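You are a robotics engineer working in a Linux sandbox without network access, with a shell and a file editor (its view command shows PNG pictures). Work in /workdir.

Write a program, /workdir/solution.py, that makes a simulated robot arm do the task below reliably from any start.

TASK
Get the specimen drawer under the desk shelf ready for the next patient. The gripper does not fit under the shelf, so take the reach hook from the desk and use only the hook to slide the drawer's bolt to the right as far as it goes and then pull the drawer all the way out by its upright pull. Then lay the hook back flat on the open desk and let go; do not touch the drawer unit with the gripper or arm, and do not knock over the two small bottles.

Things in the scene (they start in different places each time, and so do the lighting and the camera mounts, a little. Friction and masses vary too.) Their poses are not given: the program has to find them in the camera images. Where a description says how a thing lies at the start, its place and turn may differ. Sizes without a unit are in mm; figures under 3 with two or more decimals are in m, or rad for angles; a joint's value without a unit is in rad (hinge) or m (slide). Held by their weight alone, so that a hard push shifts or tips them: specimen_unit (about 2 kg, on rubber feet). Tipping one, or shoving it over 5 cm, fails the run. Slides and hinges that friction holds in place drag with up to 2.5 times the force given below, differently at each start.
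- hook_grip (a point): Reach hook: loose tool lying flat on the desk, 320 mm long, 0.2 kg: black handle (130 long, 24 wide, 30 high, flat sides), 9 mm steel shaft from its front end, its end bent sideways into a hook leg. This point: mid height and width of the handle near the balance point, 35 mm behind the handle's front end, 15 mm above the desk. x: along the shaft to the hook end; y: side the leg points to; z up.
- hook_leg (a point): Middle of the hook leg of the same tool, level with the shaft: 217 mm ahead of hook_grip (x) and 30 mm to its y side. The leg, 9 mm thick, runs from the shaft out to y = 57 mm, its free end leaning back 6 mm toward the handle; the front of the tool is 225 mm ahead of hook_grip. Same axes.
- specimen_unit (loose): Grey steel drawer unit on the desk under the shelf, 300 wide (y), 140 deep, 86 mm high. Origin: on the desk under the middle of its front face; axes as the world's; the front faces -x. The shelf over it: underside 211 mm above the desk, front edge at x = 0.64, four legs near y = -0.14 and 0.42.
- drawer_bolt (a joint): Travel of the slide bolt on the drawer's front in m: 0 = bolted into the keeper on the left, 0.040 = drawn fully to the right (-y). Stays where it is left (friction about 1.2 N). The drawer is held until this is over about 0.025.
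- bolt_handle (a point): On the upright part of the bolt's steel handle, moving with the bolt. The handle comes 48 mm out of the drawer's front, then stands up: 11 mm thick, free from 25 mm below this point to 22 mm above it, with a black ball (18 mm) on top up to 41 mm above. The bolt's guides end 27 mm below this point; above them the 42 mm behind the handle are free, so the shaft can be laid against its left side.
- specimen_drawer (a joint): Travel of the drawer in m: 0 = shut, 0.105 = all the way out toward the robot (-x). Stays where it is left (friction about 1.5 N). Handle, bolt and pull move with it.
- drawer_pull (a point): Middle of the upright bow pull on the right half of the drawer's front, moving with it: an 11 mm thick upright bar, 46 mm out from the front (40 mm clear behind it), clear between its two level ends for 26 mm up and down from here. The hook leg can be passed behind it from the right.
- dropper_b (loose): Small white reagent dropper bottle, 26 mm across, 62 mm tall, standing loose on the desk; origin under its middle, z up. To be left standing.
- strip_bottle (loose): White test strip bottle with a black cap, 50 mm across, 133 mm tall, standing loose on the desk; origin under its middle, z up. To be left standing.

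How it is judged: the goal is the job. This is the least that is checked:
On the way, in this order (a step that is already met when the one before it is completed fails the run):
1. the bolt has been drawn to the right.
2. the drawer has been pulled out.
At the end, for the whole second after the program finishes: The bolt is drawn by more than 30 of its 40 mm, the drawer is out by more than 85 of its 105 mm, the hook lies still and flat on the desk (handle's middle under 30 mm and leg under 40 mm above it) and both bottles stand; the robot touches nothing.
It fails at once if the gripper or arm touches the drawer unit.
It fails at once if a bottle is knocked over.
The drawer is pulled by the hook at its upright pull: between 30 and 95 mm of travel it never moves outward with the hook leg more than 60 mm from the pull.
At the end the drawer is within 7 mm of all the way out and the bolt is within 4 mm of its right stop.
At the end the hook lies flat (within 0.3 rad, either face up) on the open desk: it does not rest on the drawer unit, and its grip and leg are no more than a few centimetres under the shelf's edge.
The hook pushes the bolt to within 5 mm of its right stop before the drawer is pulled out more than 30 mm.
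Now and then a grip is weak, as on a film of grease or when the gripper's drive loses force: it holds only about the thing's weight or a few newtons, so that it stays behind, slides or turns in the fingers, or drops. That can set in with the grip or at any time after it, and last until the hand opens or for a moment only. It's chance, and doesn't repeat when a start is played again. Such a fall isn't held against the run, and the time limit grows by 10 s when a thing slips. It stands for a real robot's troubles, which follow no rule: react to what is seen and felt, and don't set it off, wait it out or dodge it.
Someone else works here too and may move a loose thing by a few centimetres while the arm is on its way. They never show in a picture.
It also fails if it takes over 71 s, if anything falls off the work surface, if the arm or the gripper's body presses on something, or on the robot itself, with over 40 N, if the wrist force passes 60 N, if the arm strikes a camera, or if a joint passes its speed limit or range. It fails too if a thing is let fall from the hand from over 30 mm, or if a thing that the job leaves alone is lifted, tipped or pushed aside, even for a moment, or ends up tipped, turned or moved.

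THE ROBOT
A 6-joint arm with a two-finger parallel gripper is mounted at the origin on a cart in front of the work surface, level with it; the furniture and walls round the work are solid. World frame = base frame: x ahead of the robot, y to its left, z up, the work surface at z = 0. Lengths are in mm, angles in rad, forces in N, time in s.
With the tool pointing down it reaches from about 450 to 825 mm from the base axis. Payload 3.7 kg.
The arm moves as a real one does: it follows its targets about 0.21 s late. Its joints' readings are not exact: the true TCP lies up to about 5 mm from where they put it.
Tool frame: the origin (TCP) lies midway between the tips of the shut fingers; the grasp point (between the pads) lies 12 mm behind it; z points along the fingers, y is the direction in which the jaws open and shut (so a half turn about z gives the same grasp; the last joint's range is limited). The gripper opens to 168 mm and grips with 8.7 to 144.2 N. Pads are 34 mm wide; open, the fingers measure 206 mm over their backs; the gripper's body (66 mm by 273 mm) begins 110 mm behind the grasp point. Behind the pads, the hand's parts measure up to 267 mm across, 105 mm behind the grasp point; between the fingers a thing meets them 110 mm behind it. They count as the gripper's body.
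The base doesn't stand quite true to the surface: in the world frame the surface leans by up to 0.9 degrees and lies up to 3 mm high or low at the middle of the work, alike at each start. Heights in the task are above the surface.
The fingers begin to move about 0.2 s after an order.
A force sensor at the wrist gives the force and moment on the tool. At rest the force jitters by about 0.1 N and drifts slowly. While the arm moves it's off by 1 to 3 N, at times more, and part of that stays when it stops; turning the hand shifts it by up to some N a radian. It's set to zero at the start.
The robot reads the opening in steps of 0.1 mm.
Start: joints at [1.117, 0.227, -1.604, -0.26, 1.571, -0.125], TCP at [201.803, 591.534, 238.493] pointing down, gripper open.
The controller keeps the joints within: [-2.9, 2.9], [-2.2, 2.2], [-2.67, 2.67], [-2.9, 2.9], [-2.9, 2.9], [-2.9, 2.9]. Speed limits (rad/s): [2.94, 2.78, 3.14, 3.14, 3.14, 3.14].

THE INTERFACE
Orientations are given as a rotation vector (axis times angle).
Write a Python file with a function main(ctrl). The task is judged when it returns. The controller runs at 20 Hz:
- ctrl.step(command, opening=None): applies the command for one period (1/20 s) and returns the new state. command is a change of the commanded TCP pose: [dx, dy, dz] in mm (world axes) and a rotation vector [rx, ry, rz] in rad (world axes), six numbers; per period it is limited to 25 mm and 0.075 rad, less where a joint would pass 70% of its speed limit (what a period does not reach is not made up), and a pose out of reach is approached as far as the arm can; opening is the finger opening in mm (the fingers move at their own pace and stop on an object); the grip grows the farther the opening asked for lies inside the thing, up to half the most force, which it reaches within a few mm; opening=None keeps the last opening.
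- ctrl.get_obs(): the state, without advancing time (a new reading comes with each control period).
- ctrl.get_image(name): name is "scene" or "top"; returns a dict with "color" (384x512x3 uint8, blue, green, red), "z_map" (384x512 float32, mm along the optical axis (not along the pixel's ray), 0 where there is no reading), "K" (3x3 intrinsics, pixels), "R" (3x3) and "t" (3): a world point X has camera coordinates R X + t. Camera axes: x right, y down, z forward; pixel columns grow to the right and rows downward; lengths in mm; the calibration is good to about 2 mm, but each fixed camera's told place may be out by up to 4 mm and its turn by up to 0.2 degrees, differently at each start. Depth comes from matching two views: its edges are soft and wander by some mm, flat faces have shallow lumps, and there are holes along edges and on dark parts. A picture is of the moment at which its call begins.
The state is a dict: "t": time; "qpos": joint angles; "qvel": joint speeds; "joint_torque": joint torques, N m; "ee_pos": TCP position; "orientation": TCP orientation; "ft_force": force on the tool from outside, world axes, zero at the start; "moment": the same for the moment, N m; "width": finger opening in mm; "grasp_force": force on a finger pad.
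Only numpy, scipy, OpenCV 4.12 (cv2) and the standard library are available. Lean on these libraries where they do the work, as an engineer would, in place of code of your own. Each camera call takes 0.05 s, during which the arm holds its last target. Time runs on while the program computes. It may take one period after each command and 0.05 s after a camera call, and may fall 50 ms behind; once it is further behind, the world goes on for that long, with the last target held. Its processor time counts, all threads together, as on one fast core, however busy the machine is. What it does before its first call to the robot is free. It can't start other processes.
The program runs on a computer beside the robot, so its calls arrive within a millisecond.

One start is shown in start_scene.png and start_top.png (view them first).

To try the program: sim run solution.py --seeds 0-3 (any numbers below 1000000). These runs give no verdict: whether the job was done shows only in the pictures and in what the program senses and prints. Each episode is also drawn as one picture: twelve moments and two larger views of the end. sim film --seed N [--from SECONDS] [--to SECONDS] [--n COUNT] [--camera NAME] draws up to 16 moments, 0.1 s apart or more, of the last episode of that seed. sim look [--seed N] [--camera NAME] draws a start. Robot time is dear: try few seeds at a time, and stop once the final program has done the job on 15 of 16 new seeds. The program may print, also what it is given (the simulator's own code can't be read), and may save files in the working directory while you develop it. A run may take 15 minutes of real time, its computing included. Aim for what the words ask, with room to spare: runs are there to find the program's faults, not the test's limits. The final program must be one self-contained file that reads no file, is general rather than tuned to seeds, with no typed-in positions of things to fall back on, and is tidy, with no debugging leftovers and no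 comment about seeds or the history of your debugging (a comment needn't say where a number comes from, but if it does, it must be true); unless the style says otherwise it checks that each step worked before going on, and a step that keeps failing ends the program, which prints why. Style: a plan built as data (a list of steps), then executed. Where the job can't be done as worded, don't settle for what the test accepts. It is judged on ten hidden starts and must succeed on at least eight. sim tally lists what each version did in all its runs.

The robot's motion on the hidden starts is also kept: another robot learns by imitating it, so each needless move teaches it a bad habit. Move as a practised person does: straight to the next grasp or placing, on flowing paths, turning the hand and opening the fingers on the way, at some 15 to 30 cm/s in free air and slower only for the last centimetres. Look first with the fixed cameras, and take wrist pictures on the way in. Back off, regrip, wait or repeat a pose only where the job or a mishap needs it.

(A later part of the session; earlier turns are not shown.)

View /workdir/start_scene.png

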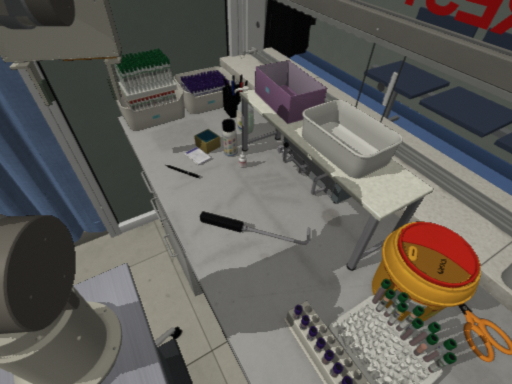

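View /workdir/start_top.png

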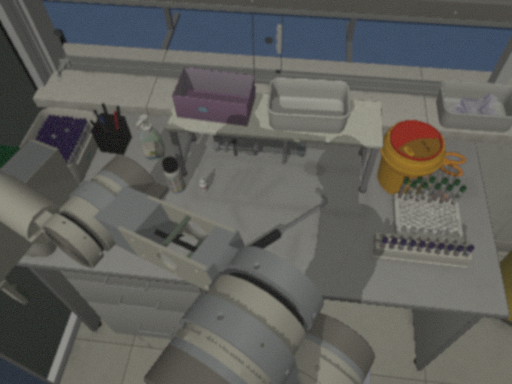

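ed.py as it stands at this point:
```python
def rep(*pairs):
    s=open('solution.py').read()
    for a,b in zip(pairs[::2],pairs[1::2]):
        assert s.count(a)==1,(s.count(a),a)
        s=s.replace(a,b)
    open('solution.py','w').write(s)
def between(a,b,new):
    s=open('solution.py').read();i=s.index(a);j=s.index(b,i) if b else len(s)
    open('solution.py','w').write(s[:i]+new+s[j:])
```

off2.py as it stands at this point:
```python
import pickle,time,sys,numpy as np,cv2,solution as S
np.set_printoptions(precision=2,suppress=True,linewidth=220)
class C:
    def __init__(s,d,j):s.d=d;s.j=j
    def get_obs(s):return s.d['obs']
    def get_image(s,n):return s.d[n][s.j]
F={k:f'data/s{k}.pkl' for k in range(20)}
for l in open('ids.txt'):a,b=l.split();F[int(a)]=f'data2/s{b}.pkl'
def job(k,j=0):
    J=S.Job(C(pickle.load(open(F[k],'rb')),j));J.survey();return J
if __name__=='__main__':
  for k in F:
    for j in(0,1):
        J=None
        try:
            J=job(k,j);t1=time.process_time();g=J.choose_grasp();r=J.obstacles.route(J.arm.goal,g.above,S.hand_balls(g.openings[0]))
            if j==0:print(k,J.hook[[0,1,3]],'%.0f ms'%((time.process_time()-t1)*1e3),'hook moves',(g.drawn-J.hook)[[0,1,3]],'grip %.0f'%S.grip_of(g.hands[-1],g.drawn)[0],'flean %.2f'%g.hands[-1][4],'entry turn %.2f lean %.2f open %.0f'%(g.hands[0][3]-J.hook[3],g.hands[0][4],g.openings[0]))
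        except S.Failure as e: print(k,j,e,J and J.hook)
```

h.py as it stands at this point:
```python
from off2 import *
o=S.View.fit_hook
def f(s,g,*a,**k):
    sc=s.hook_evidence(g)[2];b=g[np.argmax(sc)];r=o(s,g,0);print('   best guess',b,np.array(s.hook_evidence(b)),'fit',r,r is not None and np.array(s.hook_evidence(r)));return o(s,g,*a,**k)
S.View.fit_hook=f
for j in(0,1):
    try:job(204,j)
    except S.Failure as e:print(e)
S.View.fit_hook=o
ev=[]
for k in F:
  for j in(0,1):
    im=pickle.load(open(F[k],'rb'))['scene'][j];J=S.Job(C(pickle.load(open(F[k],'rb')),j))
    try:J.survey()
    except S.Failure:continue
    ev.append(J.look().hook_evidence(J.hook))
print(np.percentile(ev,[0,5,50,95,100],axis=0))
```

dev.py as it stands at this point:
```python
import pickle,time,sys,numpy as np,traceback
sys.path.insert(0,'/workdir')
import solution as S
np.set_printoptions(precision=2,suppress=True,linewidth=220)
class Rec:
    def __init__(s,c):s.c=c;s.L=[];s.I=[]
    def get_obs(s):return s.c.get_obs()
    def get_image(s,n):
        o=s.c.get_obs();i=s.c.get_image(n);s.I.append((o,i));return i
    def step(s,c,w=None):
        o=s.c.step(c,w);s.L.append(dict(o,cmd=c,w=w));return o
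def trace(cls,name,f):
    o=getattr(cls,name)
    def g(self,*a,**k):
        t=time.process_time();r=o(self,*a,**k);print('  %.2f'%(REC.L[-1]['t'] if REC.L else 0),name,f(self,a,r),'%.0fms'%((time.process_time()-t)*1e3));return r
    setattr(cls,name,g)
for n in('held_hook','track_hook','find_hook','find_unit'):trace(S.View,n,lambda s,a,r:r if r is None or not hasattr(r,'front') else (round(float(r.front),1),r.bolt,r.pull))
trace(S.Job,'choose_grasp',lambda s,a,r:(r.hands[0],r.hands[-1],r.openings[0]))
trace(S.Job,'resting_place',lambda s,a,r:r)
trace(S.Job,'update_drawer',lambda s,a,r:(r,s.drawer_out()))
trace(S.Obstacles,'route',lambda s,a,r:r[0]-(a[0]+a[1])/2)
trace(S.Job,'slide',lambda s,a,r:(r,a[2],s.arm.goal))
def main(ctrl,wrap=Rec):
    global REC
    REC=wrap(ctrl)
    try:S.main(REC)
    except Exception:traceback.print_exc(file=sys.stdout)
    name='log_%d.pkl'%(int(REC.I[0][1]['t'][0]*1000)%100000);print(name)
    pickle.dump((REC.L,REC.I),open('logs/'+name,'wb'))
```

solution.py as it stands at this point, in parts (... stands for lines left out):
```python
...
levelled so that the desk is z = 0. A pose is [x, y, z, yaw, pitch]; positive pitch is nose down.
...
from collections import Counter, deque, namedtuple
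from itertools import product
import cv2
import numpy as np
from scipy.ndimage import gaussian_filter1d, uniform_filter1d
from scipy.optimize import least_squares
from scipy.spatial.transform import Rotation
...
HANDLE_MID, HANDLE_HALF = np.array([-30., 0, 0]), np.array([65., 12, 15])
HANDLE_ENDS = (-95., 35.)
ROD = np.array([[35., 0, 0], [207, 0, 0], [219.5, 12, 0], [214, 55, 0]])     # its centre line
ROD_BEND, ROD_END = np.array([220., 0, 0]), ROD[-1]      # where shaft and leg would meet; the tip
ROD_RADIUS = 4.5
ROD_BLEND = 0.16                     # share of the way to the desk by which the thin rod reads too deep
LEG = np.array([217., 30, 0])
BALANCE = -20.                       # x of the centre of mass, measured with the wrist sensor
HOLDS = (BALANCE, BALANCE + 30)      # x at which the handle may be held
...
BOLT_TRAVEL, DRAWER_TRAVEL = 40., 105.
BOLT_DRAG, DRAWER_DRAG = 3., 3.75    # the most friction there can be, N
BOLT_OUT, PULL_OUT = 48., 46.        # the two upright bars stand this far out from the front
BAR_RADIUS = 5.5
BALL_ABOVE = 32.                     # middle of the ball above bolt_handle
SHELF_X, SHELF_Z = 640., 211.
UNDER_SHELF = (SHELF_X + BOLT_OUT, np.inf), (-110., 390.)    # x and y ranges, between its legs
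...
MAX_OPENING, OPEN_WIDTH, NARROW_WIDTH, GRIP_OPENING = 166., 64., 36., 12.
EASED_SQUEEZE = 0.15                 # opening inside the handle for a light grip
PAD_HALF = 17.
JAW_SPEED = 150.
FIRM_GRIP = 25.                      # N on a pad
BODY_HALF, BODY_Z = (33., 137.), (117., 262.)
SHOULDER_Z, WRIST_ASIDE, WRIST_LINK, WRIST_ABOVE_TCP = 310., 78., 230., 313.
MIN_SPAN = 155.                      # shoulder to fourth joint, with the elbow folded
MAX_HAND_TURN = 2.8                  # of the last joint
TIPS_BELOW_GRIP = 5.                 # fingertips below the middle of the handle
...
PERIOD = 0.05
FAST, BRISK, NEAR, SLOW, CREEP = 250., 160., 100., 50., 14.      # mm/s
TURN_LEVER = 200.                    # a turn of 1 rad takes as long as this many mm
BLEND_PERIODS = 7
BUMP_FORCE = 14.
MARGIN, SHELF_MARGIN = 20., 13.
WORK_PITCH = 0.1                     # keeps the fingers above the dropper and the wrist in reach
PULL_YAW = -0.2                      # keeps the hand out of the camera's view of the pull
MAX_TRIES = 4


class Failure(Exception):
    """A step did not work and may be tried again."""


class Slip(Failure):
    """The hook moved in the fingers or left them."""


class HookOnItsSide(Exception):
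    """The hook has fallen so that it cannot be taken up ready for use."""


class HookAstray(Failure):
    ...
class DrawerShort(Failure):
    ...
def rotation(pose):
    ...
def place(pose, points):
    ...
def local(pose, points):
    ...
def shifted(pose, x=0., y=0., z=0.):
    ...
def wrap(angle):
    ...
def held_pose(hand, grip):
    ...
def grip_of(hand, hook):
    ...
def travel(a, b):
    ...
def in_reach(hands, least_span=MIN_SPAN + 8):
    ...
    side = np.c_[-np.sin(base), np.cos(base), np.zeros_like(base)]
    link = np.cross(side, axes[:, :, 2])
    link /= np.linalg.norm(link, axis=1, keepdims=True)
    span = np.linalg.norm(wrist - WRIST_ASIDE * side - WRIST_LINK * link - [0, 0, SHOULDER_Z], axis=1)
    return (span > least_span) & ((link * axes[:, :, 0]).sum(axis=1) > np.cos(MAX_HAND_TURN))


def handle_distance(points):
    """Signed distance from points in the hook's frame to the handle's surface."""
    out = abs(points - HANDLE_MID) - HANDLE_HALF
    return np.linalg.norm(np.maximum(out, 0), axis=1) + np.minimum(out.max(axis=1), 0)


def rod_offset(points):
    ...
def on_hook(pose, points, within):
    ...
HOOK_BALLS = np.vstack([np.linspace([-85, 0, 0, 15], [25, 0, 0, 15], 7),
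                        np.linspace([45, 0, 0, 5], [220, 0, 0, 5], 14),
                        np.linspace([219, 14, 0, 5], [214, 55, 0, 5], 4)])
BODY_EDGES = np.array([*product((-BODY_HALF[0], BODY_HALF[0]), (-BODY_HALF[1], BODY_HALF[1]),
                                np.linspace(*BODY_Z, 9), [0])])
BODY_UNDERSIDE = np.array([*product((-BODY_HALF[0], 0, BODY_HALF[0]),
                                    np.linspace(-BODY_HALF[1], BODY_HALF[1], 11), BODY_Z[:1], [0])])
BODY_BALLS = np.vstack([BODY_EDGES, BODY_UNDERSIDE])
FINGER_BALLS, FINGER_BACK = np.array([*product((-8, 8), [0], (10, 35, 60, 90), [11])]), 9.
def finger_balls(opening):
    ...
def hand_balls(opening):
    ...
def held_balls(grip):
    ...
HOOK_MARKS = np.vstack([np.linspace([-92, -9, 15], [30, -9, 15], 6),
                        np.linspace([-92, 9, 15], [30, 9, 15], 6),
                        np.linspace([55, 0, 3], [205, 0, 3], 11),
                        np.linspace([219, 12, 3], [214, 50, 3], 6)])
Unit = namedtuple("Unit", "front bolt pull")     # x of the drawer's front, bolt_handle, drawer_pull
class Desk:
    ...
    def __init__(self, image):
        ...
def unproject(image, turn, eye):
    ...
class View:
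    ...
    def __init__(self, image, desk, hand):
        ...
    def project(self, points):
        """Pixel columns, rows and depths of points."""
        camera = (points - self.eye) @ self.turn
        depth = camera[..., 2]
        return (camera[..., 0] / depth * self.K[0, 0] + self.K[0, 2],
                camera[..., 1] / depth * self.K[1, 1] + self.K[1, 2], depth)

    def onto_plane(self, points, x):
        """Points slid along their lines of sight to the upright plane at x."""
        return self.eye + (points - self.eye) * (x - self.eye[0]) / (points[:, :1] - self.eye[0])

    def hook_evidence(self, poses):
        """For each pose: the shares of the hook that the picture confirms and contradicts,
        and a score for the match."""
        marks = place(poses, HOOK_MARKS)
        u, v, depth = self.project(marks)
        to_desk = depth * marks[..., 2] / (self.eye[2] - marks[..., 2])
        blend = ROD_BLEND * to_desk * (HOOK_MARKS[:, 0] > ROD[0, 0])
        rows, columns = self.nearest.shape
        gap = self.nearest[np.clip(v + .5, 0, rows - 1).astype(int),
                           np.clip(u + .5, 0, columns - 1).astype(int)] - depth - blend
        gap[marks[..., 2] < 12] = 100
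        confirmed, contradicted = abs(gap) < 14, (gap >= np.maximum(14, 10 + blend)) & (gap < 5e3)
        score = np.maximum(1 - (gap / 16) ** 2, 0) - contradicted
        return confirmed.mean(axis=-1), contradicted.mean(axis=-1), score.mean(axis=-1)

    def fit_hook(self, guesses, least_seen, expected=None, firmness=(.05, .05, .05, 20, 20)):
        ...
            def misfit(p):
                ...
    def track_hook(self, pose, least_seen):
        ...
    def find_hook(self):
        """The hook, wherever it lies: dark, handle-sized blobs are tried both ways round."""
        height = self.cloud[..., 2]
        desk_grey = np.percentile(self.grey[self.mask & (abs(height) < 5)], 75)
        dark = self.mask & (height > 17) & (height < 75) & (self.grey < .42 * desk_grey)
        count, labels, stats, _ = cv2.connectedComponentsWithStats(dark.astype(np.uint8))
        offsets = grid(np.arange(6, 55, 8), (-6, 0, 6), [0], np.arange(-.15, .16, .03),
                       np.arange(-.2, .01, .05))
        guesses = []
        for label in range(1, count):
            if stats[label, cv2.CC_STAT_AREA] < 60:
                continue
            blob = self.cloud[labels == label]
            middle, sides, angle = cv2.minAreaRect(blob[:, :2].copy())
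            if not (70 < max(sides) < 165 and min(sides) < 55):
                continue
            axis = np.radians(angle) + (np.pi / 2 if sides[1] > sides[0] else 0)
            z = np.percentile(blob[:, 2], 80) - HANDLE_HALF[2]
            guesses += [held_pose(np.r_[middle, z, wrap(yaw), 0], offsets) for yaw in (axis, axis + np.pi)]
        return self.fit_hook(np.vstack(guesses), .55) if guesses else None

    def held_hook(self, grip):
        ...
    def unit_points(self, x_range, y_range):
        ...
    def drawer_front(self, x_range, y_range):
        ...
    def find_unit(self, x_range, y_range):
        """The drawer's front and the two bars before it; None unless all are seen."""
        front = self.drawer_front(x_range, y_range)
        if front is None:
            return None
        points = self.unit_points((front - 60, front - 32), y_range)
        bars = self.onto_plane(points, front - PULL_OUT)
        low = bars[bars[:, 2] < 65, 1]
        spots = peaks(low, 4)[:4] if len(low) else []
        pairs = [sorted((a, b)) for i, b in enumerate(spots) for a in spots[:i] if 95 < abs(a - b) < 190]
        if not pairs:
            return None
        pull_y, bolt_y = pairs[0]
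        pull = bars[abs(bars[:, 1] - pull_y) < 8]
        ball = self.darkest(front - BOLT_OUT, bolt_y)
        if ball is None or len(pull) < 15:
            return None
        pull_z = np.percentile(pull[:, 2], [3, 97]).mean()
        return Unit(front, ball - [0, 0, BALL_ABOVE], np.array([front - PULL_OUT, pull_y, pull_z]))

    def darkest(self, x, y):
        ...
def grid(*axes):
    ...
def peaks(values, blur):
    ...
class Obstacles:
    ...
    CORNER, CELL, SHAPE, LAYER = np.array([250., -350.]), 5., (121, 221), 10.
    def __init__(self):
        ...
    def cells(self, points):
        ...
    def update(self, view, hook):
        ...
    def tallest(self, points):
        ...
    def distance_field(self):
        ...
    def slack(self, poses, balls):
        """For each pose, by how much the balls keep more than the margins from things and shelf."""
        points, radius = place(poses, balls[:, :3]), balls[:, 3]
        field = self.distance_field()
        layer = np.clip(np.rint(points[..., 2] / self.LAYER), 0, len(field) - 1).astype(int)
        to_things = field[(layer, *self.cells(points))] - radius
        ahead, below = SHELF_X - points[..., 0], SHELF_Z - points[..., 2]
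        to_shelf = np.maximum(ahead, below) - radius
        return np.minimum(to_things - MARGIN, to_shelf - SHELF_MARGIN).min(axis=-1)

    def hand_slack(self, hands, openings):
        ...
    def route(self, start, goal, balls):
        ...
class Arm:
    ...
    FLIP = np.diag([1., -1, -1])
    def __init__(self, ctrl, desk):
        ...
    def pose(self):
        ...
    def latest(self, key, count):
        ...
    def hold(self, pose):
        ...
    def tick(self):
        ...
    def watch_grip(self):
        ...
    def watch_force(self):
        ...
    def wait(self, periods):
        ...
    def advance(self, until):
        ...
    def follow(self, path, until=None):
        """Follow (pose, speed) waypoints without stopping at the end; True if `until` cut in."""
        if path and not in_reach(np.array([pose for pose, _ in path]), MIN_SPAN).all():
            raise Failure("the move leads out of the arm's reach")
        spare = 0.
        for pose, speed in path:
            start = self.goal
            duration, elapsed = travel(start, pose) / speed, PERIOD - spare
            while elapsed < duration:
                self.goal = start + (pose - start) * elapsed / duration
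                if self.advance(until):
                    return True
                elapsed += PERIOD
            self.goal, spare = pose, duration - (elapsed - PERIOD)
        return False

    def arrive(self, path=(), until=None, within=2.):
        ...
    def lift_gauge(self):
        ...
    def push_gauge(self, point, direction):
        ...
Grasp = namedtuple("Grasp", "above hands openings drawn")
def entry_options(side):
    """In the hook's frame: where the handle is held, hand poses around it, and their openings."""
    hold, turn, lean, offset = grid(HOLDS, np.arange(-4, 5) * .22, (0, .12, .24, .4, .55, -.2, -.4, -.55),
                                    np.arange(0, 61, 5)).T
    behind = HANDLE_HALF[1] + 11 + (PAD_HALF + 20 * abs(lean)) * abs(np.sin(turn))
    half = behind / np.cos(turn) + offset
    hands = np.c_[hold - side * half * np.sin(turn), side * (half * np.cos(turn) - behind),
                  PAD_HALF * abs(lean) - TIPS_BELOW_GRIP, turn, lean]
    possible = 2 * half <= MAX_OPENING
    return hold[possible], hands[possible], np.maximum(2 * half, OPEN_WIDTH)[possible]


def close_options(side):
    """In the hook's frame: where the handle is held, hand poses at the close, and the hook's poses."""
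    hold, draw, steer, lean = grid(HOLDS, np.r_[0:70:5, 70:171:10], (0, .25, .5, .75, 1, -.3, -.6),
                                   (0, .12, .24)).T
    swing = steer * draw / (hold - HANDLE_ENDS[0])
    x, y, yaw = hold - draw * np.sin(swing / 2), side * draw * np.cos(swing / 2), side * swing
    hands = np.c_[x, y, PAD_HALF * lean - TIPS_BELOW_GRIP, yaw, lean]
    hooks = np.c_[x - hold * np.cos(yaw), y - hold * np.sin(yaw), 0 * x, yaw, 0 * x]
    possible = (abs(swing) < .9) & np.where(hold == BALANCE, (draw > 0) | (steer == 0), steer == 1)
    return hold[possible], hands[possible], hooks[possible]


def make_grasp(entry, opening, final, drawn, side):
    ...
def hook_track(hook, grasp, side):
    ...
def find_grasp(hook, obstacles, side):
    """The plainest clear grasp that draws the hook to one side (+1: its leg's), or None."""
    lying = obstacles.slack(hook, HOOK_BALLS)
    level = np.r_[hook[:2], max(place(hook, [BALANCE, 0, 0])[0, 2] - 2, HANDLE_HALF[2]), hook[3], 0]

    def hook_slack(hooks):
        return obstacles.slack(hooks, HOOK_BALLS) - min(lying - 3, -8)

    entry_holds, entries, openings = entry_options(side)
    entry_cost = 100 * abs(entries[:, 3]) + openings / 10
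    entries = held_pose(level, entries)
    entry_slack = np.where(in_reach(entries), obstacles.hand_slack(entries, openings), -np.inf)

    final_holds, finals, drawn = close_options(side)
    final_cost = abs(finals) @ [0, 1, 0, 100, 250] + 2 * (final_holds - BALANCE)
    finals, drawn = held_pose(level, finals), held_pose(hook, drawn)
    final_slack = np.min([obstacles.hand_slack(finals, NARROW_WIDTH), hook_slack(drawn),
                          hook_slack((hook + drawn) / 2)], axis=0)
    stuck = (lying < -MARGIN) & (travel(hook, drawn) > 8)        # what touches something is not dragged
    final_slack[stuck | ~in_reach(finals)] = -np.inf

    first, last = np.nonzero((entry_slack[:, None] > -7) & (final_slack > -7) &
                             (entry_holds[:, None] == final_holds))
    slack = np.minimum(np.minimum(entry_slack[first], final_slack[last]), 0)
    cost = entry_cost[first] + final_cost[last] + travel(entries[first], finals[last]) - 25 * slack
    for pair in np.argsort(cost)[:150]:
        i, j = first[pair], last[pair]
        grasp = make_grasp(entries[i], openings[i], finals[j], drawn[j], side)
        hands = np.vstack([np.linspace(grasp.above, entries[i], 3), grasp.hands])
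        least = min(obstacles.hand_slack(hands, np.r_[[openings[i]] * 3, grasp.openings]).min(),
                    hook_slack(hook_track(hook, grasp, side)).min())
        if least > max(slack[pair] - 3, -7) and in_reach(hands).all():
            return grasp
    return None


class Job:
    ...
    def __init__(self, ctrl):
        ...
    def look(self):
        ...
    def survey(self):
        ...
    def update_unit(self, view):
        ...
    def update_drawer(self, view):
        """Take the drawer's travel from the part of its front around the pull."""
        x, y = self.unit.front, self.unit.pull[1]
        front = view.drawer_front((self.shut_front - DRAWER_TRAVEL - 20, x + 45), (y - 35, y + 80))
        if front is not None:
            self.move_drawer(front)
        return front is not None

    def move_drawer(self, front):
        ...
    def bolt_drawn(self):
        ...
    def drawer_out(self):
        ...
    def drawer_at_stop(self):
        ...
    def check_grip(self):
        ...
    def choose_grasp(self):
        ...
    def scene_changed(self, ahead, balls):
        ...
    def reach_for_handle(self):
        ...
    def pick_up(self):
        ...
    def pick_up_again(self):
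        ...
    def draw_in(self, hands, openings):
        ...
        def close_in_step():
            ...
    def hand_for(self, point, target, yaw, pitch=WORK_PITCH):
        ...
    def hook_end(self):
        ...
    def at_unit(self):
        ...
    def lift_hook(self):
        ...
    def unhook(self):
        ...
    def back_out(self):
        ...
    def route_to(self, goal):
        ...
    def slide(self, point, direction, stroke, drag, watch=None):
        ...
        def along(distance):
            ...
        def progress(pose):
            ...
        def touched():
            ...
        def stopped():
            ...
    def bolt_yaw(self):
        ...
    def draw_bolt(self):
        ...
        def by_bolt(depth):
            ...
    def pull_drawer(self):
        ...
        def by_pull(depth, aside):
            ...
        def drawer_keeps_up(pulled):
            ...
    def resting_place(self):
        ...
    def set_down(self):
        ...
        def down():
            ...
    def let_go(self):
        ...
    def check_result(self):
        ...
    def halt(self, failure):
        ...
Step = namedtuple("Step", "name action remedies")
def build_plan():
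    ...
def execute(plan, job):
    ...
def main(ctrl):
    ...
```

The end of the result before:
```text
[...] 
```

```bash
cd /workdir && python3 - <<'E'
from ed import *
rep("""        count, labels, stats, _ = cv2.connectedComponentsWithStats(dark.astype(np.uint8))
""","""        # Holes in the depth cut the black handle into pieces, which are joined up again here.
        count, labels = cv2.connectedComponents(cv2.dilate(dark.astype(np.uint8), np.ones((9, 9), np.uint8)))
        labels, points = labels[dark], self.cloud[dark]
""","""            if stats[label, cv2.CC_STAT_AREA] < 60:
                continue
            blob = self.cloud[labels == label]
""","""            blob = points[labels == label]
""","if not (70 < max(sides) < 165 and min(sides) < 55):","if not (len(blob) >= 60 and 70 < max(sides) < 165 and min(sides) < 55):",
'''        u, v, depth = self.project(marks)
        to_desk = depth * marks[..., 2] / (self.eye[2] - marks[..., 2])
''','''        depth, beyond = self.look_at(marks)
        to_desk = depth * marks[..., 2] / (self.eye[2] - marks[..., 2])
''','''        rows, columns = self.nearest.shape
        gap = self.nearest[np.clip(v + .5, 0, rows - 1).astype(int),
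                           np.clip(u + .5, 0, columns - 1).astype(int)] - depth - blend
''','''        gap = beyond - blend
''','''    def onto_plane(self''','''    def look_at(self, points):
        """The depths of points, and how far beyond each the camera sees (very far: no reading)."""
        u, v, depth = self.project(points)
        rows, columns = self.nearest.shape
        return depth, self.nearest[np.clip(v + .5, 0, rows - 1).astype(int),
                                   np.clip(u + .5, 0, columns - 1).astype(int)] - depth

    def onto_plane(self''',
'''        if front is not None:
            self.move_drawer(front)
        return front is not None
''','''        if front is None:
            return False
        if front > x + 12:
            # With the front hidden, the drawer's inside can pass for it: its old place must be seen empty.
            beyond = view.look_at(grid([x], y + np.arange(-35, 81, 5), np.arange(25, 66, 10)))[1]
            if np.mean((beyond > 6) & (beyond < 5e3)) < .2:
                return False
        self.move_drawer(front)
        return True
''')
E
awk 'length>112' solution.py; python3 off2.py | grep -v 'flean 0.00 entry turn 0.00 lean 0.00' | cut -c1-60; python3 h.py | tail -5; sim run dev.py --seeds 212,215,335,313 2>&1 | cut -c1-200 | grep -v route
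```

```text
6 [551.74  15.55   1.65] 50 ms hook moves [-69.8   -5.28   0
7 [539.01  80.22   2.16] 50 ms hook moves [-45.79 -30.46   0
11 [531.11 -89.27   1.96] 41 ms hook moves [-12.19  -5.98   
14 [535.61  99.09   2.15] 43 ms hook moves [-41.76 -27.5    
15 [600.06 129.97  -1.88] 49 ms hook moves [-54.31  43.11  -
209 [543.32 -67.94   1.82] 53 ms hook moves [-55.24 -19.74  
212 [543.63 -95.19   1.59] 48 ms hook moves [-35.46  -7.36  
215 [574.25 -84.2    1.6 ] 48 ms hook moves [-51.72 -16.74  
300 [537.11  79.26   1.94] 56 ms hook moves [-51.23 -20.    
313 [570.45 108.41   1.43] 46 ms hook moves [-78.58  26.21  
315 [572.62 147.68   1.82] 48 ms hook moves [-52.66 -28.53  
335 [571.16 -13.28   2.25] 46 ms hook moves [-62.47 -49.97  
[[0.9  0.   0.73]
 [0.93 0.   0.77]
 [0.97 0.03 0.86]
 [1.   0.07 0.93]
 [1.   0.1  0.94]]
seed 212: stopped at 13.37 s: the arm or the gripper's body pressed on something with over 40 N (gripper body/arm wrist3 on desk_shelf_c0) (13.37 s, 0.07 s of it while the program computed)
  peaks (forces smoothed over 0.04 s; joint_speed as a share of its limit): {'wrist_N': 41.19, 'joint_speed': 0.39}
  printed:
      0.00 find_hook [543.63 -95.19  13.33   1.59  -0.01] 61ms
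      0.00 find_unit (762.7, array([714.66, 252.13,  70.71]), array([716.66,  95.52,  50.89])) 4ms
      0.00 choose_grasp (array([ 494.94, -103.  ,   14.08,    1.81,    0.24]), array([504.33, -93.32,  14.08,   1.97,   0.24]), np.float64(156.88590702271537)) 44ms
      1.62 track_hook [543.69 -94.83  12.74   1.58  -0.01] 32ms
      3.23 track_hook [543.76 -95.31  14.23   1.59  -0.01] 28ms
      3.58 track_hook [543.87 -93.63  13.6    1.59   0.  ] 36ms
      6.62 find_unit None 4ms
      8.82 held_hook [-19.96   1.59  -4.82   0.    -0.23] 16ms
      8.82 find_unit (762.2, array([714.18, 251.87,  71.16]), array([716.18,  94.27,  50.21])) 4ms
      11.12 slide ((True, np.float64(38.400890478592174)), np.float64(40.0), array([539.8 , 220.69,  71.46,   0.  ,   0.23])) 84ms
      11.18 find_unit (762.6, array([714.59, 193.77,  61.9 ]), array([716.59,  94.63,  49.48])) 4ms
      12.68 held_hook [-19.23   0.18  -3.07   0.    -0.27] 16ms
      12.68 find_unit None 4ms
seed 215: ran (20.85 s, 0.1 s of it while the program computed)
  peaks (forces smoothed over 0.04 s; joint_speed as a share of its limit): {'wrist_N': 25.26, 'joint_speed': 0.4}; upsets: ['reach_hook was moved 25 mm at 3.0 s']
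  printed:
      0.00 find_hook [574.25 -84.2   14.99   1.6    0.01] 83ms
      0.00 find_unit (768.8, array([720.79, 239.18,  70.51]), array([722.79,  82.89,  46.33])) 8ms
      0.00 choose_grasp (array([ 570.96, -108.54,   19.35,    2.26,    0.55]), array([516.89, -92.68,  14.08,   2.17,   0.24]), np.float64(111.69029581245982)) 40ms
      1.75 track_hook [574.44 -84.31  14.48   1.6    0.  ] 36ms
      3.45 track_hook [559.02 -62.97  14.71   1.6    0.  ] 36ms
      3.55 choose_grasp (array([ 511.31, -101.77,   19.35,    1.82,    0.55]), array([505.82, -94.53,  14.08,   1.97,   0.24]), np.float64(159.65878784954705)) 49ms
      3.75 track_hook [557.62 -61.5   14.54   1.61  -0.  ] 28ms
      4.05 track_hook [558.14 -65.18  14.21   1.62   0.01] 32ms
      4.40 track_hook [558.85 -64.02  14.5    1.6    0.  ] 28ms
      7.75 find_unit None 4ms
      9.30 held_hook [18.3   0.95  3.15  0.   -0.24] 23ms
      9.30 find_unit (769.1, array([721.06, 239.51,  70.14]), array([723.06,  82.25,  47.59])) 8ms
      11.50 slide ((True, np.float64(37.59965406316374)), np.float64(40.0), array([507.59, 209.74,  71.58,   0.  ,   0.24])) 71ms
      11.55 find_unit (769.2, array([721.16, 204.33,  69.62]), array([723.16,  82.2 ,  43.93])) 4ms
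      13.00 held_hook [12.17 -0.06  2.82  0.   -0.25] 17ms
      13.00 find_unit None 8ms
      15.00 update_drawer (True, np.float32(27.21466)) 4ms
      15.45 update_drawer (True, np.float32(63.86322)) 4ms
      16.65 slide ((True, np.float64(104.93308716181593)), np.float32(105.0), array([395.73, 101.06,  44.39,  -0.2 ,   0.25])) 143ms
      16.70 update_drawer (True, np.float32(105.163025)) 4ms
      17.10 resting_place [386.73  47.84  15.34  -0.44   0.25] 18ms
      19.50 track_hook [402.96  41.77  14.84  -0.43   0.  ] 27ms
      19.50 update_drawer (True, np.float32(104.30896)) 0ms
    Done: bolt pushed 35 mm to its stop, drawer out 104 mm.
    log_21398.pkl
seed 335: ran (19.97 s, 0.07 s of it while the program computed)
  peaks (forces smoothed over 0.04 s; joint_speed as a share of its limit): {'wrist_N': 25.54, 'joint_speed': 0.43}
  printed:
      0.00 find_hook [571.16 -13.28  14.02   2.25   0.  ] 48ms
      0.00 find_unit (764.1, array([716.06, 189.8 ,  69.5 ]), array([718.06,  35.09,  49.87])) 8ms
      0.00 choose_grasp (array([536.8 , -66.37,  16.8 ,   2.25,   0.4 ]), array([521.18, -78.87,  14.08,   2.25,   0.24]), np.float64(166.0)) 40ms
      1.62 track_hook [570.67 -13.04  13.58   2.24   0.  ] 36ms
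      3.23 track_hook [567.49  -9.81  13.97   2.24  -0.01] 32ms
      3.58 track_hook [566.69  -7.46  14.35   2.24  -0.  ] 28ms
      6.97 find_unit None 4ms
      8.62 held_hook [20.06 -3.05  4.39  0.   -0.24] 12ms
      8.62 find_unit (764.2, array([716.25, 189.97,  69.18]), array([718.25,  34.65,  52.08])) 4ms
      10.72 slide ((True, np.float64(36.974102563262875)), np.float64(40.0), array([500.77, 164.63,  69.74,   0.  ,   0.24])) 79ms
      10.78 find_unit (764.1, array([716.14, 154.11,  69.15]), array([718.14,  36.12,  48.76])) 4ms
      12.22 held_hook [16.4  -2.81  4.87  0.   -0.26] 12ms
      12.22 find_unit None 8ms
      14.18 update_drawer (True, np.float32(27.303894)) 5ms
      14.62 update_drawer (True, np.float32(64.40387)) 4ms
      15.82 slide ((True, np.float64(104.72607869795434)), np.float32(105.0), array([386.9 ,  58.57,  48.51,  -0.2 ,   0.26])) 146ms
      15.88 update_drawer (True, np.float32(104.44391)) 4ms
      16.27 resting_place [377.9    5.36  14.53  -0.44   0.25] 19ms
      18.62 track_hook [396.2   -4.79  13.87  -0.43   0.  ] 26ms
      18.62 update_drawer (True, np.float32(105.17853)) 4ms
    Done: bolt pushed 36 mm to its stop, drawer out 105 mm.
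    log_4451.pkl
seed 313: ran (19.07 s, 0.12 s of it while the program computed)
  peaks (forces smoothed over 0.04 s; joint_speed as a share of its limit): {'wrist_N': 15.83, 'joint_speed': 0.42}; upsets: ['reach_hook was moved 16 mm at 2.1 s']
  printed:
      0.00 find_hook [570.45 108.41  13.73   1.43   0.  ] 107ms
      0.00 find_unit (759.1, array([711.08, 229.15,  70.58]), array([713.08,  70.44,  51.71])) 11ms
      0.00 choose_grasp (array([532.27, 129.03,  16.8 ,   0.99,  -0.4 ]), array([482.25, 117.09,  10.  ,   1.07,   0.  ]), np.float64(164.3817071457969)) 49ms
      1.37 track_hook [570.43 108.57  13.92   1.42   0.  ] 28ms
      2.67 track_hook [559.81  98.44  14.11   1.43  -0.01] 32ms
      2.77 choose_grasp (array([511.11, 102.45,  16.8 ,   1.21,  -0.4 ]), array([480.59, 102.12,  10.  ,   1.11,   0.  ]), np.float64(158.31707132043493)) 44ms
      2.87 track_hook [559.15  98.28  14.45   1.43  -0.01] 28ms
      3.07 track_hook [559.96  97.75  16.19   1.43  -0.02] 24ms
      3.42 track_hook [560.94  98.11  15.05   1.39   0.  ] 28ms
      6.17 find_unit None 5ms
      7.32 held_hook [27.51 -2.86  2.14  0.   -0.01] 16ms
      7.32 find_unit (758.7, array([710.71, 228.68,  71.2 ]), array([712.71,  69.24,  51.11])) 4ms
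      9.57 slide ((True, np.float64(39.785836494787475)), np.float64(40.0), array([489.01, 200.46,  90.89,   0.  ,   0.1 ])) 82ms
      9.62 find_unit (758.9, array([710.91, 190.73,  70.8 ]), array([712.91,  70.63,  51.36])) 7ms
      11.07 held_hook [22.98 -2.57  4.96  0.   -0.01] 16ms
      11.07 find_unit (758.6, array([710.6 , 190.1 ,  71.16]), array([712.6 ,  69.31,  42.16])) 8ms
      13.07 update_drawer (True, np.float32(25.572693)) 4ms
      13.52 update_drawer (True, np.float32(64.42969)) 0ms
      14.72 slide ((True, np.float64(104.9787955410855)), np.float32(105.0), array([375.9 ,  92.68,  58.17,  -0.2 ,   0.1 ])) 150ms
      14.77 update_drawer (True, np.float32(104.82446)) 0ms
      15.17 resting_place [396.9   39.43  10.38  -0.68   0.01] 24ms
      17.72 track_hook [417.79  22.27  16.57  -0.67   0.01] 38ms
      17.72 update_drawer (True, np.float32(105.28894)) 4ms
    Done: bolt pushed 39 mm to its stop, drawer out 105 mm.
    log_7702.pkl
seed 212 drawn, picture: /workdir/pics/film_145_212.png
seed 215 drawn, picture: /workdir/pics/film_145_215.png
seed 313 drawn, picture: /workdir/pics/film_145_313.png
seed 335 drawn, picture: /workdir/pics/film_145_335.png
4 run
```

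```bash
cd /workdir && python3 - <<'E'
from ed import *
rep('''    possible = (abs(swing) < .9) & np.where(hold == BALANCE, (draw > 0) | (steer == 0), steer == 1)
''','''    # A hand that both holds the hook short and leans would meet the shelf at work.
    possible = (abs(swing) < .9) & np.where(hold == BALANCE, (draw > 0) | (steer == 0),
                                            (steer == 1) & (lean == 0))
''','''        if path and not in_reach(np.array([pose for pose, _ in path]), MIN_SPAN).all():
            raise Failure("the move leads out of the arm's reach")
        spare = 0.
''','''        for pose, _ in path:
            if not in_reach(pose[None], MIN_SPAN).all():
                raise Failure("the move leads out of the arm's reach")
            if shelf_distance(place(pose, BODY_EDGES[:, :3])).min() < 5:
                raise (Slip if self.holding else Failure)("the hand would come too near the shelf")
        spare = 0.
''','''        ahead, below = SHELF_X - points[..., 0], SHELF_Z - points[..., 2]
        to_shelf = np.maximum(ahead, below) - radius
''','''        to_shelf = shelf_distance(points) - radius
''','''def handle_distance(points):''','''def shelf_distance(points):
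    """Distance to the shelf and to the space above it, where things stand."""
    return np.maximum(SHELF_X - points[..., 0], SHELF_Z - points[..., 2])


def handle_distance(points):''',
'''    """The hook moved in the fingers or left them."""''','''    """The hook left the fingers, moved in them or sits badly in them."""''')
E
python3 off2.py | grep -v 'flean 0.00 entry turn 0.00 lean 0.00'
cat > w.py <<'E'
from off2 import *
R=[]
for k in F:
    J=job(k);g=J.choose_grasp();J.grip=S.grip_of(g.hands[-1],g.drawn);seat=(S.ROD_BEND+S.ROD_END)/2
    d=lambda h:S.shelf_distance(S.place(h,S.BODY_EDGES[:,:3])).min()
    R.append((min(d(J.hand_for(S.ROD_BEND,J.unit.bolt+[25,24,0],J.bolt_yaw())),d(J.hand_for(seat,J.unit.pull+[23,0,0],S.PULL_YAW))),k,J.unit.front,J.bolt_yaw()))
print(np.array(sorted(R))[:10],np.ptp(np.array(R)[:,2]),np.array(R)[:,2].max())
E
python3 w.py
```

```text
6 [551.74  15.55   1.65] 43 ms hook moves [-69.8   -5.28   0.  ] grip 20 flean 0.00 entry turn 0.00 lean 0.40 open 166
7 [539.01  80.22   2.16] 58 ms hook moves [-45.79 -30.46   0.  ] grip 20 flean 0.12 entry turn 0.00 lean 0.12 open 156
11 [531.11 -89.27   1.96] 54 ms hook moves [-26.99 -16.59   0.33] grip -10 flean 0.00 entry turn 0.00 lean 0.12 open 116
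14 [535.61  99.09   2.15] 48 ms hook moves [-41.76 -27.5    0.  ] grip 20 flean 0.12 entry turn 0.00 lean 0.12 open 146
15 [600.06 129.97  -1.88] 65 ms hook moves [-54.31  43.11  -0.73] grip 19 flean 0.24 entry turn -0.66 lean 0.55 open 142
209 [543.32 -67.94   1.82] 45 ms hook moves [-55.24 -19.74   0.18] grip 20 flean 0.12 entry turn 0.00 lean 0.24 open 156
215 [574.25 -84.2    1.6 ] 47 ms hook moves [-59.03 -22.26   0.67] grip 19 flean 0.24 entry turn 0.66 lean 0.55 open 102
300 [537.11  79.26   1.94] 54 ms hook moves [-51.23 -20.     0.  ] grip 20 flean 0.12 entry turn 0.00 lean 0.12 open 156
313 [570.45 108.41   1.43] 48 ms hook moves [-78.58  26.21  -0.36] grip 20 flean 0.00 entry turn -0.44 lean -0.40 open 164
315 [572.62 147.68   1.82] 44 ms hook moves [-52.66 -28.53   0.5 ] grip 20 flean 0.24 entry turn 0.44 lean 0.40 open 164
335 [571.16 -13.28   2.25] 43 ms hook moves [-62.47 -49.97   0.  ] grip 19 flean 0.24 entry turn 0.00 lean 0.40 open 166
[[  9.42 315.   771.4    0.  ]
 [ 14.5  215.   768.79   0.  ]
 [ 17.57 335.   764.06   0.  ]
 [ 23.16 212.   762.66   0.  ]
 [ 26.09  11.   759.61   0.  ]
 [ 31.75  15.   750.2    0.  ]
 [ 42.96   8.   772.09   0.  ]
 [ 43.63 300.   767.08   0.  ]
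 [ 43.7  330.   771.26   0.  ]
 [ 44.13   6.   770.8    0.  ]] 23.36236572265625 772.0914916992188
```

```bash
cd /workdir && python3 - <<'E'
from ed import *
rep("(0, .12, .24, .4, .55, -.2, -.4, -.55)","(0, .1, .2, .4, .55, -.2, -.4, -.55)","                                   (0, .12, .24)).T","                                   (0, .1, .2)).T")
E
python3 off2.py | grep -v 'flean 0.00 entry turn 0.00 lean 0.00'; python3 w.py
cat > mc.py <<'E'
from off2 import *
rng=np.random.default_rng(0);bad=[];n=0;T=[]
for k in (6,11,15,209,212,215,313,315,335,7,10,308,325,328):
    J=job(k);h0=J.hook.copy()
    for _ in range(20):
        a=rng.uniform(0,6.3);J.hook=h0+[*(rng.uniform(15,30)*np.array([np.cos(a),np.sin(a)])),0,0,0]
        if J.obstacles.slack(J.hook,S.HOOK_BALLS)<-15:continue
        n+=1;t=time.process_time()
        try:g=J.choose_grasp();T.append(time.process_time()-t);J.obstacles.route(J.arm.goal,g.above,S.hand_balls(g.openings[0]))
        except S.Failure as e:bad.append(k);print(k,J.hook[[0,1,3]],e)
print(len(bad),n,np.percentile(T,[50,95,100]))
E
python3 mc.py
```

```text
6 [551.74  15.55   1.65] 41 ms hook moves [-64.81  -4.9    0.  ] grip 20 flean 0.10 entry turn 0.00 lean 0.40 open 166
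7 [539.01  80.22   2.16] 48 ms hook moves [-45.79 -30.46   0.  ] grip 20 flean 0.10 entry turn 0.00 lean 0.10 open 156
11 [531.11 -89.27   1.96] 50 ms hook moves [-26.99 -16.59   0.33] grip -10 flean 0.00 entry turn 0.00 lean 0.10 open 116
14 [535.61  99.09   2.15] 47 ms hook moves [-41.76 -27.5    0.  ] grip 20 flean 0.10 entry turn 0.00 lean 0.10 open 146
15 [600.06 129.97  -1.88] 86 ms hook moves [-66.43  50.95  -0.7 ] grip 19 flean 0.20 entry turn -0.66 lean 0.55 open 162
209 [543.32 -67.94   1.82] 47 ms hook moves [-55.24 -19.74   0.18] grip 20 flean 0.10 entry turn 0.00 lean 0.20 open 156
215 [574.25 -84.2    1.6 ] 50 ms hook moves [-59.03 -22.26   0.67] grip 19 flean 0.20 entry turn 0.66 lean 0.55 open 102
300 [537.11  79.26   1.94] 53 ms hook moves [-51.23 -20.     0.  ] grip 20 flean 0.10 entry turn 0.00 lean 0.10 open 156
313 [570.45 108.41   1.43] 38 ms hook moves [-78.58  26.21  -0.36] grip 20 flean 0.00 entry turn -0.44 lean -0.40 open 164
315 [572.62 147.68   1.82] 40 ms hook moves [-87.28 -21.96   0.  ] grip 20 flean 0.10 entry turn 0.22 lean 0.55 open 160
335 [571.16 -13.28   2.25] 43 ms hook moves [-62.47 -49.97   0.  ] grip 19 flean 0.20 entry turn 0.00 lean 0.40 open 166
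[[ 23.16 212.   762.66   0.  ]
 [ 24.27 215.   768.79   0.  ]
 [ 26.09  11.   759.61   0.  ]
 [ 27.32 335.   764.06   0.  ]
 [ 41.5   15.   750.2    0.  ]
 [ 42.96   8.   772.09   0.  ]
 [ 43.7  330.   771.26   0.  ]
 [ 44.05 315.   771.4    0.  ]
 [ 44.77 328.   770.22   0.  ]
 [ 44.79 331.   770.13   0.  ]] 23.36236572265625 772.0914916992188
15 [626.76 117.38  -1.88] there is no room to take the handle
15 [627.89 132.55  -1.88] there is no room to take the handle
15 [629.26 126.99  -1.88] there is no room to take the handle
15 [621.37 112.85  -1.88] there is no room to take the handle
15 [625.19 136.53  -1.88] there is no room to take the handle
212 [ 547.04 -114.52    1.59] there is no room to take the handle
212 [ 560.5  -110.32    1.59] there is no room to take the handle
212 [ 563.73 -113.49    1.59] there is no room to take the handle
212 [ 567.23 -106.62    1.59] there is no room to take the handle
212 [ 555.83 -109.37    1.59] there is no room to take the handle
212 [567.09 -97.47   1.59] there is no room to take the handle
212 [567.31 -98.05   1.59] there is no room to take the handle
215 [ 566.04 -100.14    1.6 ] there is no room to take the handle
215 [589.94 -87.71   1.6 ] there is no room to take the handle
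215 [598.13 -74.21   1.6 ] there is no room to take the handle
215 [592.05 -73.21   1.6 ] there is no room to take the handle
215 [589.95 -99.73   1.6 ] there is no room to take the handle
215 [597.05 -97.67   1.6 ] there is no room to take the handle
215 [588.95 -92.55   1.6 ] there is no room to take the handle
215 [588.61 -77.02   1.6 ] there is no room to take the handle
215 [ 591.16 -101.94    1.6 ] there is no room to take the handle
215 [ 565.33 -101.84    1.6 ] there is no room to take the handle
215 [ 569.17 -105.51    1.6 ] there is no room to take the handle
23 280 [0.04 0.07 0.08]
```

```bash
cd /workdir && python3 - <<'E'
from ed import *
rep('''    # A hand that both holds the hook short and leans would meet the shelf at work.
    possible = (abs(swing) < .9) & np.where(hold == BALANCE, (draw > 0) | (steer == 0),
                                            (steer == 1) & (lean == 0))
''','''    possible = (abs(swing) < .9) & np.where(hold == BALANCE, (draw > 0) | (steer == 0), steer == 1)
''',"    final_cost = abs(finals) @ [0, 1, 0, 100, 250] + 2 * (final_holds - BALANCE)\n",
"""    # Holding the hook short with a leaning hand is the last resort: at the drawer it may take a new grip.
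    final_cost = abs(finals) @ [0, 1, 0, 100, 250] + (final_holds - BALANCE) * (2 + 40 * finals[:, 4])
""")
E
python3 off2.py | grep -v 'flean 0.00 entry turn 0.00 lean 0.00' | grep -E '^(11|212|215) '; python3 mc.py;  sim run dev.py --seeds 212,215,15,315 2>&1 | cut -c1-200 | grep -v route
```

```text
11 [531.11 -89.27   1.96] 49 ms hook moves [-26.99 -16.59   0.33] grip -10 flean 0.00 entry turn 0.00 lean 0.10 open 116
215 [574.25 -84.2    1.6 ] 46 ms hook moves [-59.03 -22.26   0.67] grip 19 flean 0.20 entry turn 0.66 lean 0.55 open 102
15 [626.76 117.38  -1.88] there is no room to take the handle
15 [627.89 132.55  -1.88] there is no room to take the handle
15 [629.26 126.99  -1.88] there is no room to take the handle
15 [625.19 136.53  -1.88] there is no room to take the handle
212 [ 560.5  -110.32    1.59] there is no room to take the handle
212 [ 563.73 -113.49    1.59] there is no room to take the handle
215 [ 566.04 -100.14    1.6 ] there is no room to take the handle
215 [589.94 -87.71   1.6 ] there is no room to take the handle
215 [598.13 -74.21   1.6 ] there is no room to take the handle
215 [592.05 -73.21   1.6 ] there is no room to take the handle
215 [589.95 -99.73   1.6 ] there is no room to take the handle
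215 [597.05 -97.67   1.6 ] there is no room to take the handle
215 [588.95 -92.55   1.6 ] there is no room to take the handle
215 [ 591.16 -101.94    1.6 ] there is no room to take the handle
14 280 [0.04 0.06 0.08]
seed 212: ran (20.22 s, 0.07 s of it while the program computed)
  peaks (forces smoothed over 0.04 s; joint_speed as a share of its limit): {'wrist_N': 20.48, 'joint_speed': 0.4}
  printed:
      0.00 find_hook [543.63 -95.19  13.33   1.59  -0.01] 51ms
      0.00 find_unit (762.7, array([714.66, 252.13,  70.71]), array([716.66,  95.52,  50.89])) 8ms
      0.00 choose_grasp (array([483.5 , -86.04,  10.  ,   1.59,   0.  ]), array([ 490.57, -100.18,   10.  ,    2.11,    0.  ]), np.float64(166.0)) 52ms
      1.62 track_hook [543.69 -94.83  12.74   1.58  -0.01] 41ms
      3.23 track_hook [544.17 -94.18  14.33   1.59  -0.  ] 32ms
      3.58 track_hook [543.89 -93.96  13.48   1.6    0.01] 32ms
      7.12 find_unit None 8ms
      8.78 held_hook [-15.86   1.97   3.3    0.    -0.01] 16ms
      8.78 find_unit (762.4, array([714.38, 251.81,  70.96]), array([716.38,  92.38,  51.69])) 8ms
      11.03 slide ((True, np.float64(37.76554075329756)), np.float64(40.0), array([535.8 , 220.82,  86.05,   0.  ,   0.1 ])) 75ms
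      11.07 find_unit (762.6, array([714.58, 214.73,  69.95]), array([716.58,  92.45,  49.54])) 4ms
      12.57 held_hook [-15.8    1.94   4.65   0.    -0.01] 16ms
      12.57 find_unit None 4ms
      14.43 update_drawer (True, np.float32(26.078186)) 4ms
      14.88 update_drawer (True, np.float32(63.50348)) 4ms
      16.12 slide ((True, np.float64(105.41687543810991)), np.float32(105.0), array([418.62, 103.62,  63.53,  -0.2 ,   0.1 ])) 157ms
      16.18 update_drawer (True, np.float32(105.40979)) 0ms
      16.57 resting_place [409.62  50.44  10.23  -0.32   0.01] 23ms
      18.88 track_hook [393.65  56.68  14.19  -0.32   0.  ] 20ms
      18.88 update_drawer (True, np.float32(106.056885)) 4ms
    Done: bolt pushed 37 mm to its stop, drawer out 106 mm.
    log_32671.pkl
seed 215: ran (20.98 s, 0.08 s of it while the program computed)
  peaks (forces smoothed over 0.04 s; joint_speed as a share of its limit): {'wrist_N': 24.04, 'joint_speed': 0.41}; upsets: ['reach_hook was moved 25 mm at 3.0 s']
  printed:
      0.00 find_hook [574.25 -84.2   14.99   1.6    0.01] 77ms
      0.00 find_unit (768.8, array([720.79, 239.18,  70.51]), array([722.79,  82.89,  46.33])) 8ms
      0.00 choose_grasp (array([ 575.64, -135.35,   19.35,    2.26,    0.55]), array([ 528.01, -121.83,   13.4 ,    2.26,    0.2 ]), np.float64(101.69029581245982)) 44ms
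      1.78 track_hook [573.98 -84.29  15.15   1.6    0.01] 40ms
      3.53 track_hook [558.36 -62.91  14.36   1.6    0.01] 36ms
      3.63 choose_grasp (array([ 510.61, -101.66,   19.35,    1.82,    0.55]), array([500.45, -96.44,  13.4 ,   2.  ,   0.2 ]), np.float64(159.65878784954705)) 40ms
      3.83 track_hook [556.2  -65.09  14.39   1.63   0.01] 24ms
      4.13 track_hook [559.57 -64.17  14.18   1.59  -0.  ] 20ms
      4.48 track_hook [557.83 -59.09  14.73   1.6    0.  ] 28ms
      7.88 find_unit None 8ms
      9.48 held_hook [16.15 -0.46  2.44  0.   -0.2 ] 12ms
      9.48 find_unit (769.4, array([721.37, 239.96,  69.75]), array([723.37,  82.41,  45.99])) 8ms
      11.73 slide ((True, np.float64(36.96593940748258)), np.float64(40.0), array([510.1 , 209.78,  70.71,   0.  ,   0.2 ])) 81ms
      11.78 find_unit (768.8, array([720.83, 203.91,  69.89]), array([722.83,  83.26,  46.28])) 4ms
      13.23 held_hook [11.26  0.93  3.14  0.   -0.21] 24ms
      13.23 find_unit None 4ms
      15.18 update_drawer (True, np.float32(27.120544)) 4ms
      15.63 update_drawer (True, np.float32(63.708862)) 4ms
      16.83 slide ((True, np.float64(104.86534278108036)), np.float32(105.0), array([396.1 , 101.01,  45.67,  -0.2 ,   0.21])) 160ms
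      16.88 update_drawer (True, np.float32(104.282104)) 4ms
      17.28 resting_place [387.1   47.76  14.23  -0.44   0.21] 19ms
      19.63 track_hook [401.6   42.37  13.93  -0.43  -0.  ] 34ms
      19.63 update_drawer (True, np.float32(104.823975)) 0ms
    Done: bolt pushed 36 mm to its stop, drawer out 105 mm.
    log_21398.pkl
seed 15: ran (18.93 s, 0.13 s of it while the program computed)
  peaks (forces smoothed over 0.04 s; joint_speed as a share of its limit): {'wrist_N': 18.61, 'joint_speed': 0.45}
  printed:
      0.00 find_hook [473.61 -15.44  14.33   1.63   0.  ] 46ms
      0.00 find_unit (767.7, array([719.67, 202.55,  69.92]), array([721.67,  49.44,  49.72])) 8ms
      0.00 choose_grasp (array([474.87, -35.4 ,  10.  ,   1.63,   0.  ]), array([474.87, -35.4 ,  10.  ,   1.63,   0.  ]), np.float64(64.0)) 116ms
      1.58 track_hook [472.78 -14.2   14.62   1.63   0.  ] 40ms
      3.08 track_hook [472.3   -8.99  14.07   1.64   0.  ] 28ms
      3.43 track_hook [472.66 -12.42  13.69   1.64   0.02] 28ms
      5.73 find_unit None 8ms
      7.08 held_hook [18.23 -5.6   4.41  0.   -0.01] 16ms
      7.08 find_unit (767.9, array([719.87, 202.72,  69.89]), array([721.87,  50.55,  50.01])) 8ms
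      9.18 slide ((True, np.float64(36.23099290856845)), np.float64(40.0), array([507.26, 180.67,  87.19,   0.  ,   0.1 ])) 77ms
      9.23 find_unit (767.0, array([719.05, 168.  ,  70.81]), array([721.05,  48.7 ,  51.03])) 7ms
      10.68 held_hook [18.86 -4.68  3.74  0.   -0.01] 16ms
      10.68 find_unit None 4ms
      12.43 update_drawer (True, np.float32(19.404236)) 4ms
      12.88 update_drawer (True, np.float32(57.01001)) 0ms
      14.53 slide ((True, np.float64(110.95585546275947)), np.float32(105.0), array([389.46,  73.23,  69.04,  -0.2 ,   0.1 ])) 180ms
      14.58 update_drawer (True, np.float32(104.39722)) 4ms
      14.98 resting_place [395.46  60.    11.44  -0.56   0.01] 23ms
      17.58 track_hook [413.94  43.17  13.55  -0.54  -0.01] 24ms
      17.58 update_drawer (True, np.float32(104.53943)) 4ms
    Done: bolt pushed 35 mm to its stop, drawer out 105 mm.
    log_16676.pkl
seed 315: ran (19.11 s, 0.06 s of it while the program computed)
  peaks (forces smoothed over 0.04 s; joint_speed as a share of its limit): {'wrist_N': 23.07, 'joint_speed': 0.4}
  printed:
      0.00 find_hook [572.62 147.68  13.08   1.82  -0.  ] 36ms
      0.00 find_unit (771.4, array([723.4 , 227.99,  70.88]), array([725.4 ,  71.25,  51.72])) 8ms
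      0.00 choose_grasp (array([534.43,  99.48,  19.35,   2.04,   0.55]), array([490.22, 106.32,  11.7 ,   1.82,   0.1 ]), np.float64(159.65878784954705)) 48ms
      1.31 track_hook [573.28 145.89  13.5    1.81  -0.  ] 32ms
      2.61 track_hook [572.3  146.13  13.53   1.81  -0.  ] 40ms
      2.96 track_hook [574.65 137.51  13.54   1.82  -0.01] 26ms
      6.11 find_unit (771.2, array([723.24, 227.87,  70.85]), array([725.24,  71.5 ,  51.68])) 8ms
      7.41 held_hook [ 9.33 -0.62  1.78  0.   -0.12] 12ms
      7.41 find_unit (771.0, array([723.02, 227.63,  70.97]), array([725.02,  71.03,  49.05])) 4ms
      9.76 slide ((True, np.float64(38.41728611049632)), np.float64(40.0), array([518.6 , 198.75,  70.47,   0.  ,   0.12])) 78ms
      9.81 find_unit (771.9, array([723.93, 191.81,  69.67]), array([725.93,  72.91,  48.22])) 4ms
      11.26 held_hook [10.62  0.55  2.52  0.   -0.12] 16ms
      11.26 find_unit (771.0, array([722.99, 190.26,  70.15]), array([724.99,  70.34,  43.43])) 4ms
      13.06 update_drawer (True, np.float32(23.320923)) 4ms
      13.51 update_drawer (True, np.float32(61.214417)) 0ms
      14.81 slide ((True, np.float64(106.18519878514661)), np.float32(105.0), array([402.18,  88.44,  42.41,  -0.2 ,   0.12])) 160ms
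      14.86 update_drawer (True, np.float32(104.77423)) 0ms
      15.26 resting_place [393.18  34.99  13.79  -0.56   0.12] 20ms
      17.76 track_hook [403.89  31.49  14.35  -0.56  -0.  ] 24ms
      17.76 update_drawer (True, np.float32(104.64978)) 0ms
    Done: bolt pushed 37 mm to its stop, drawer out 105 mm.
    log_8542.pkl
seed 15 drawn, picture: /workdir/pics/film_149_15.png
seed 212 drawn, picture: /workdir/pics/film_149_212.png
seed 215 drawn, picture: /workdir/pics/film_149_215.png
seed 315 drawn, picture: /workdir/pics/film_149_315.png
4 run
```

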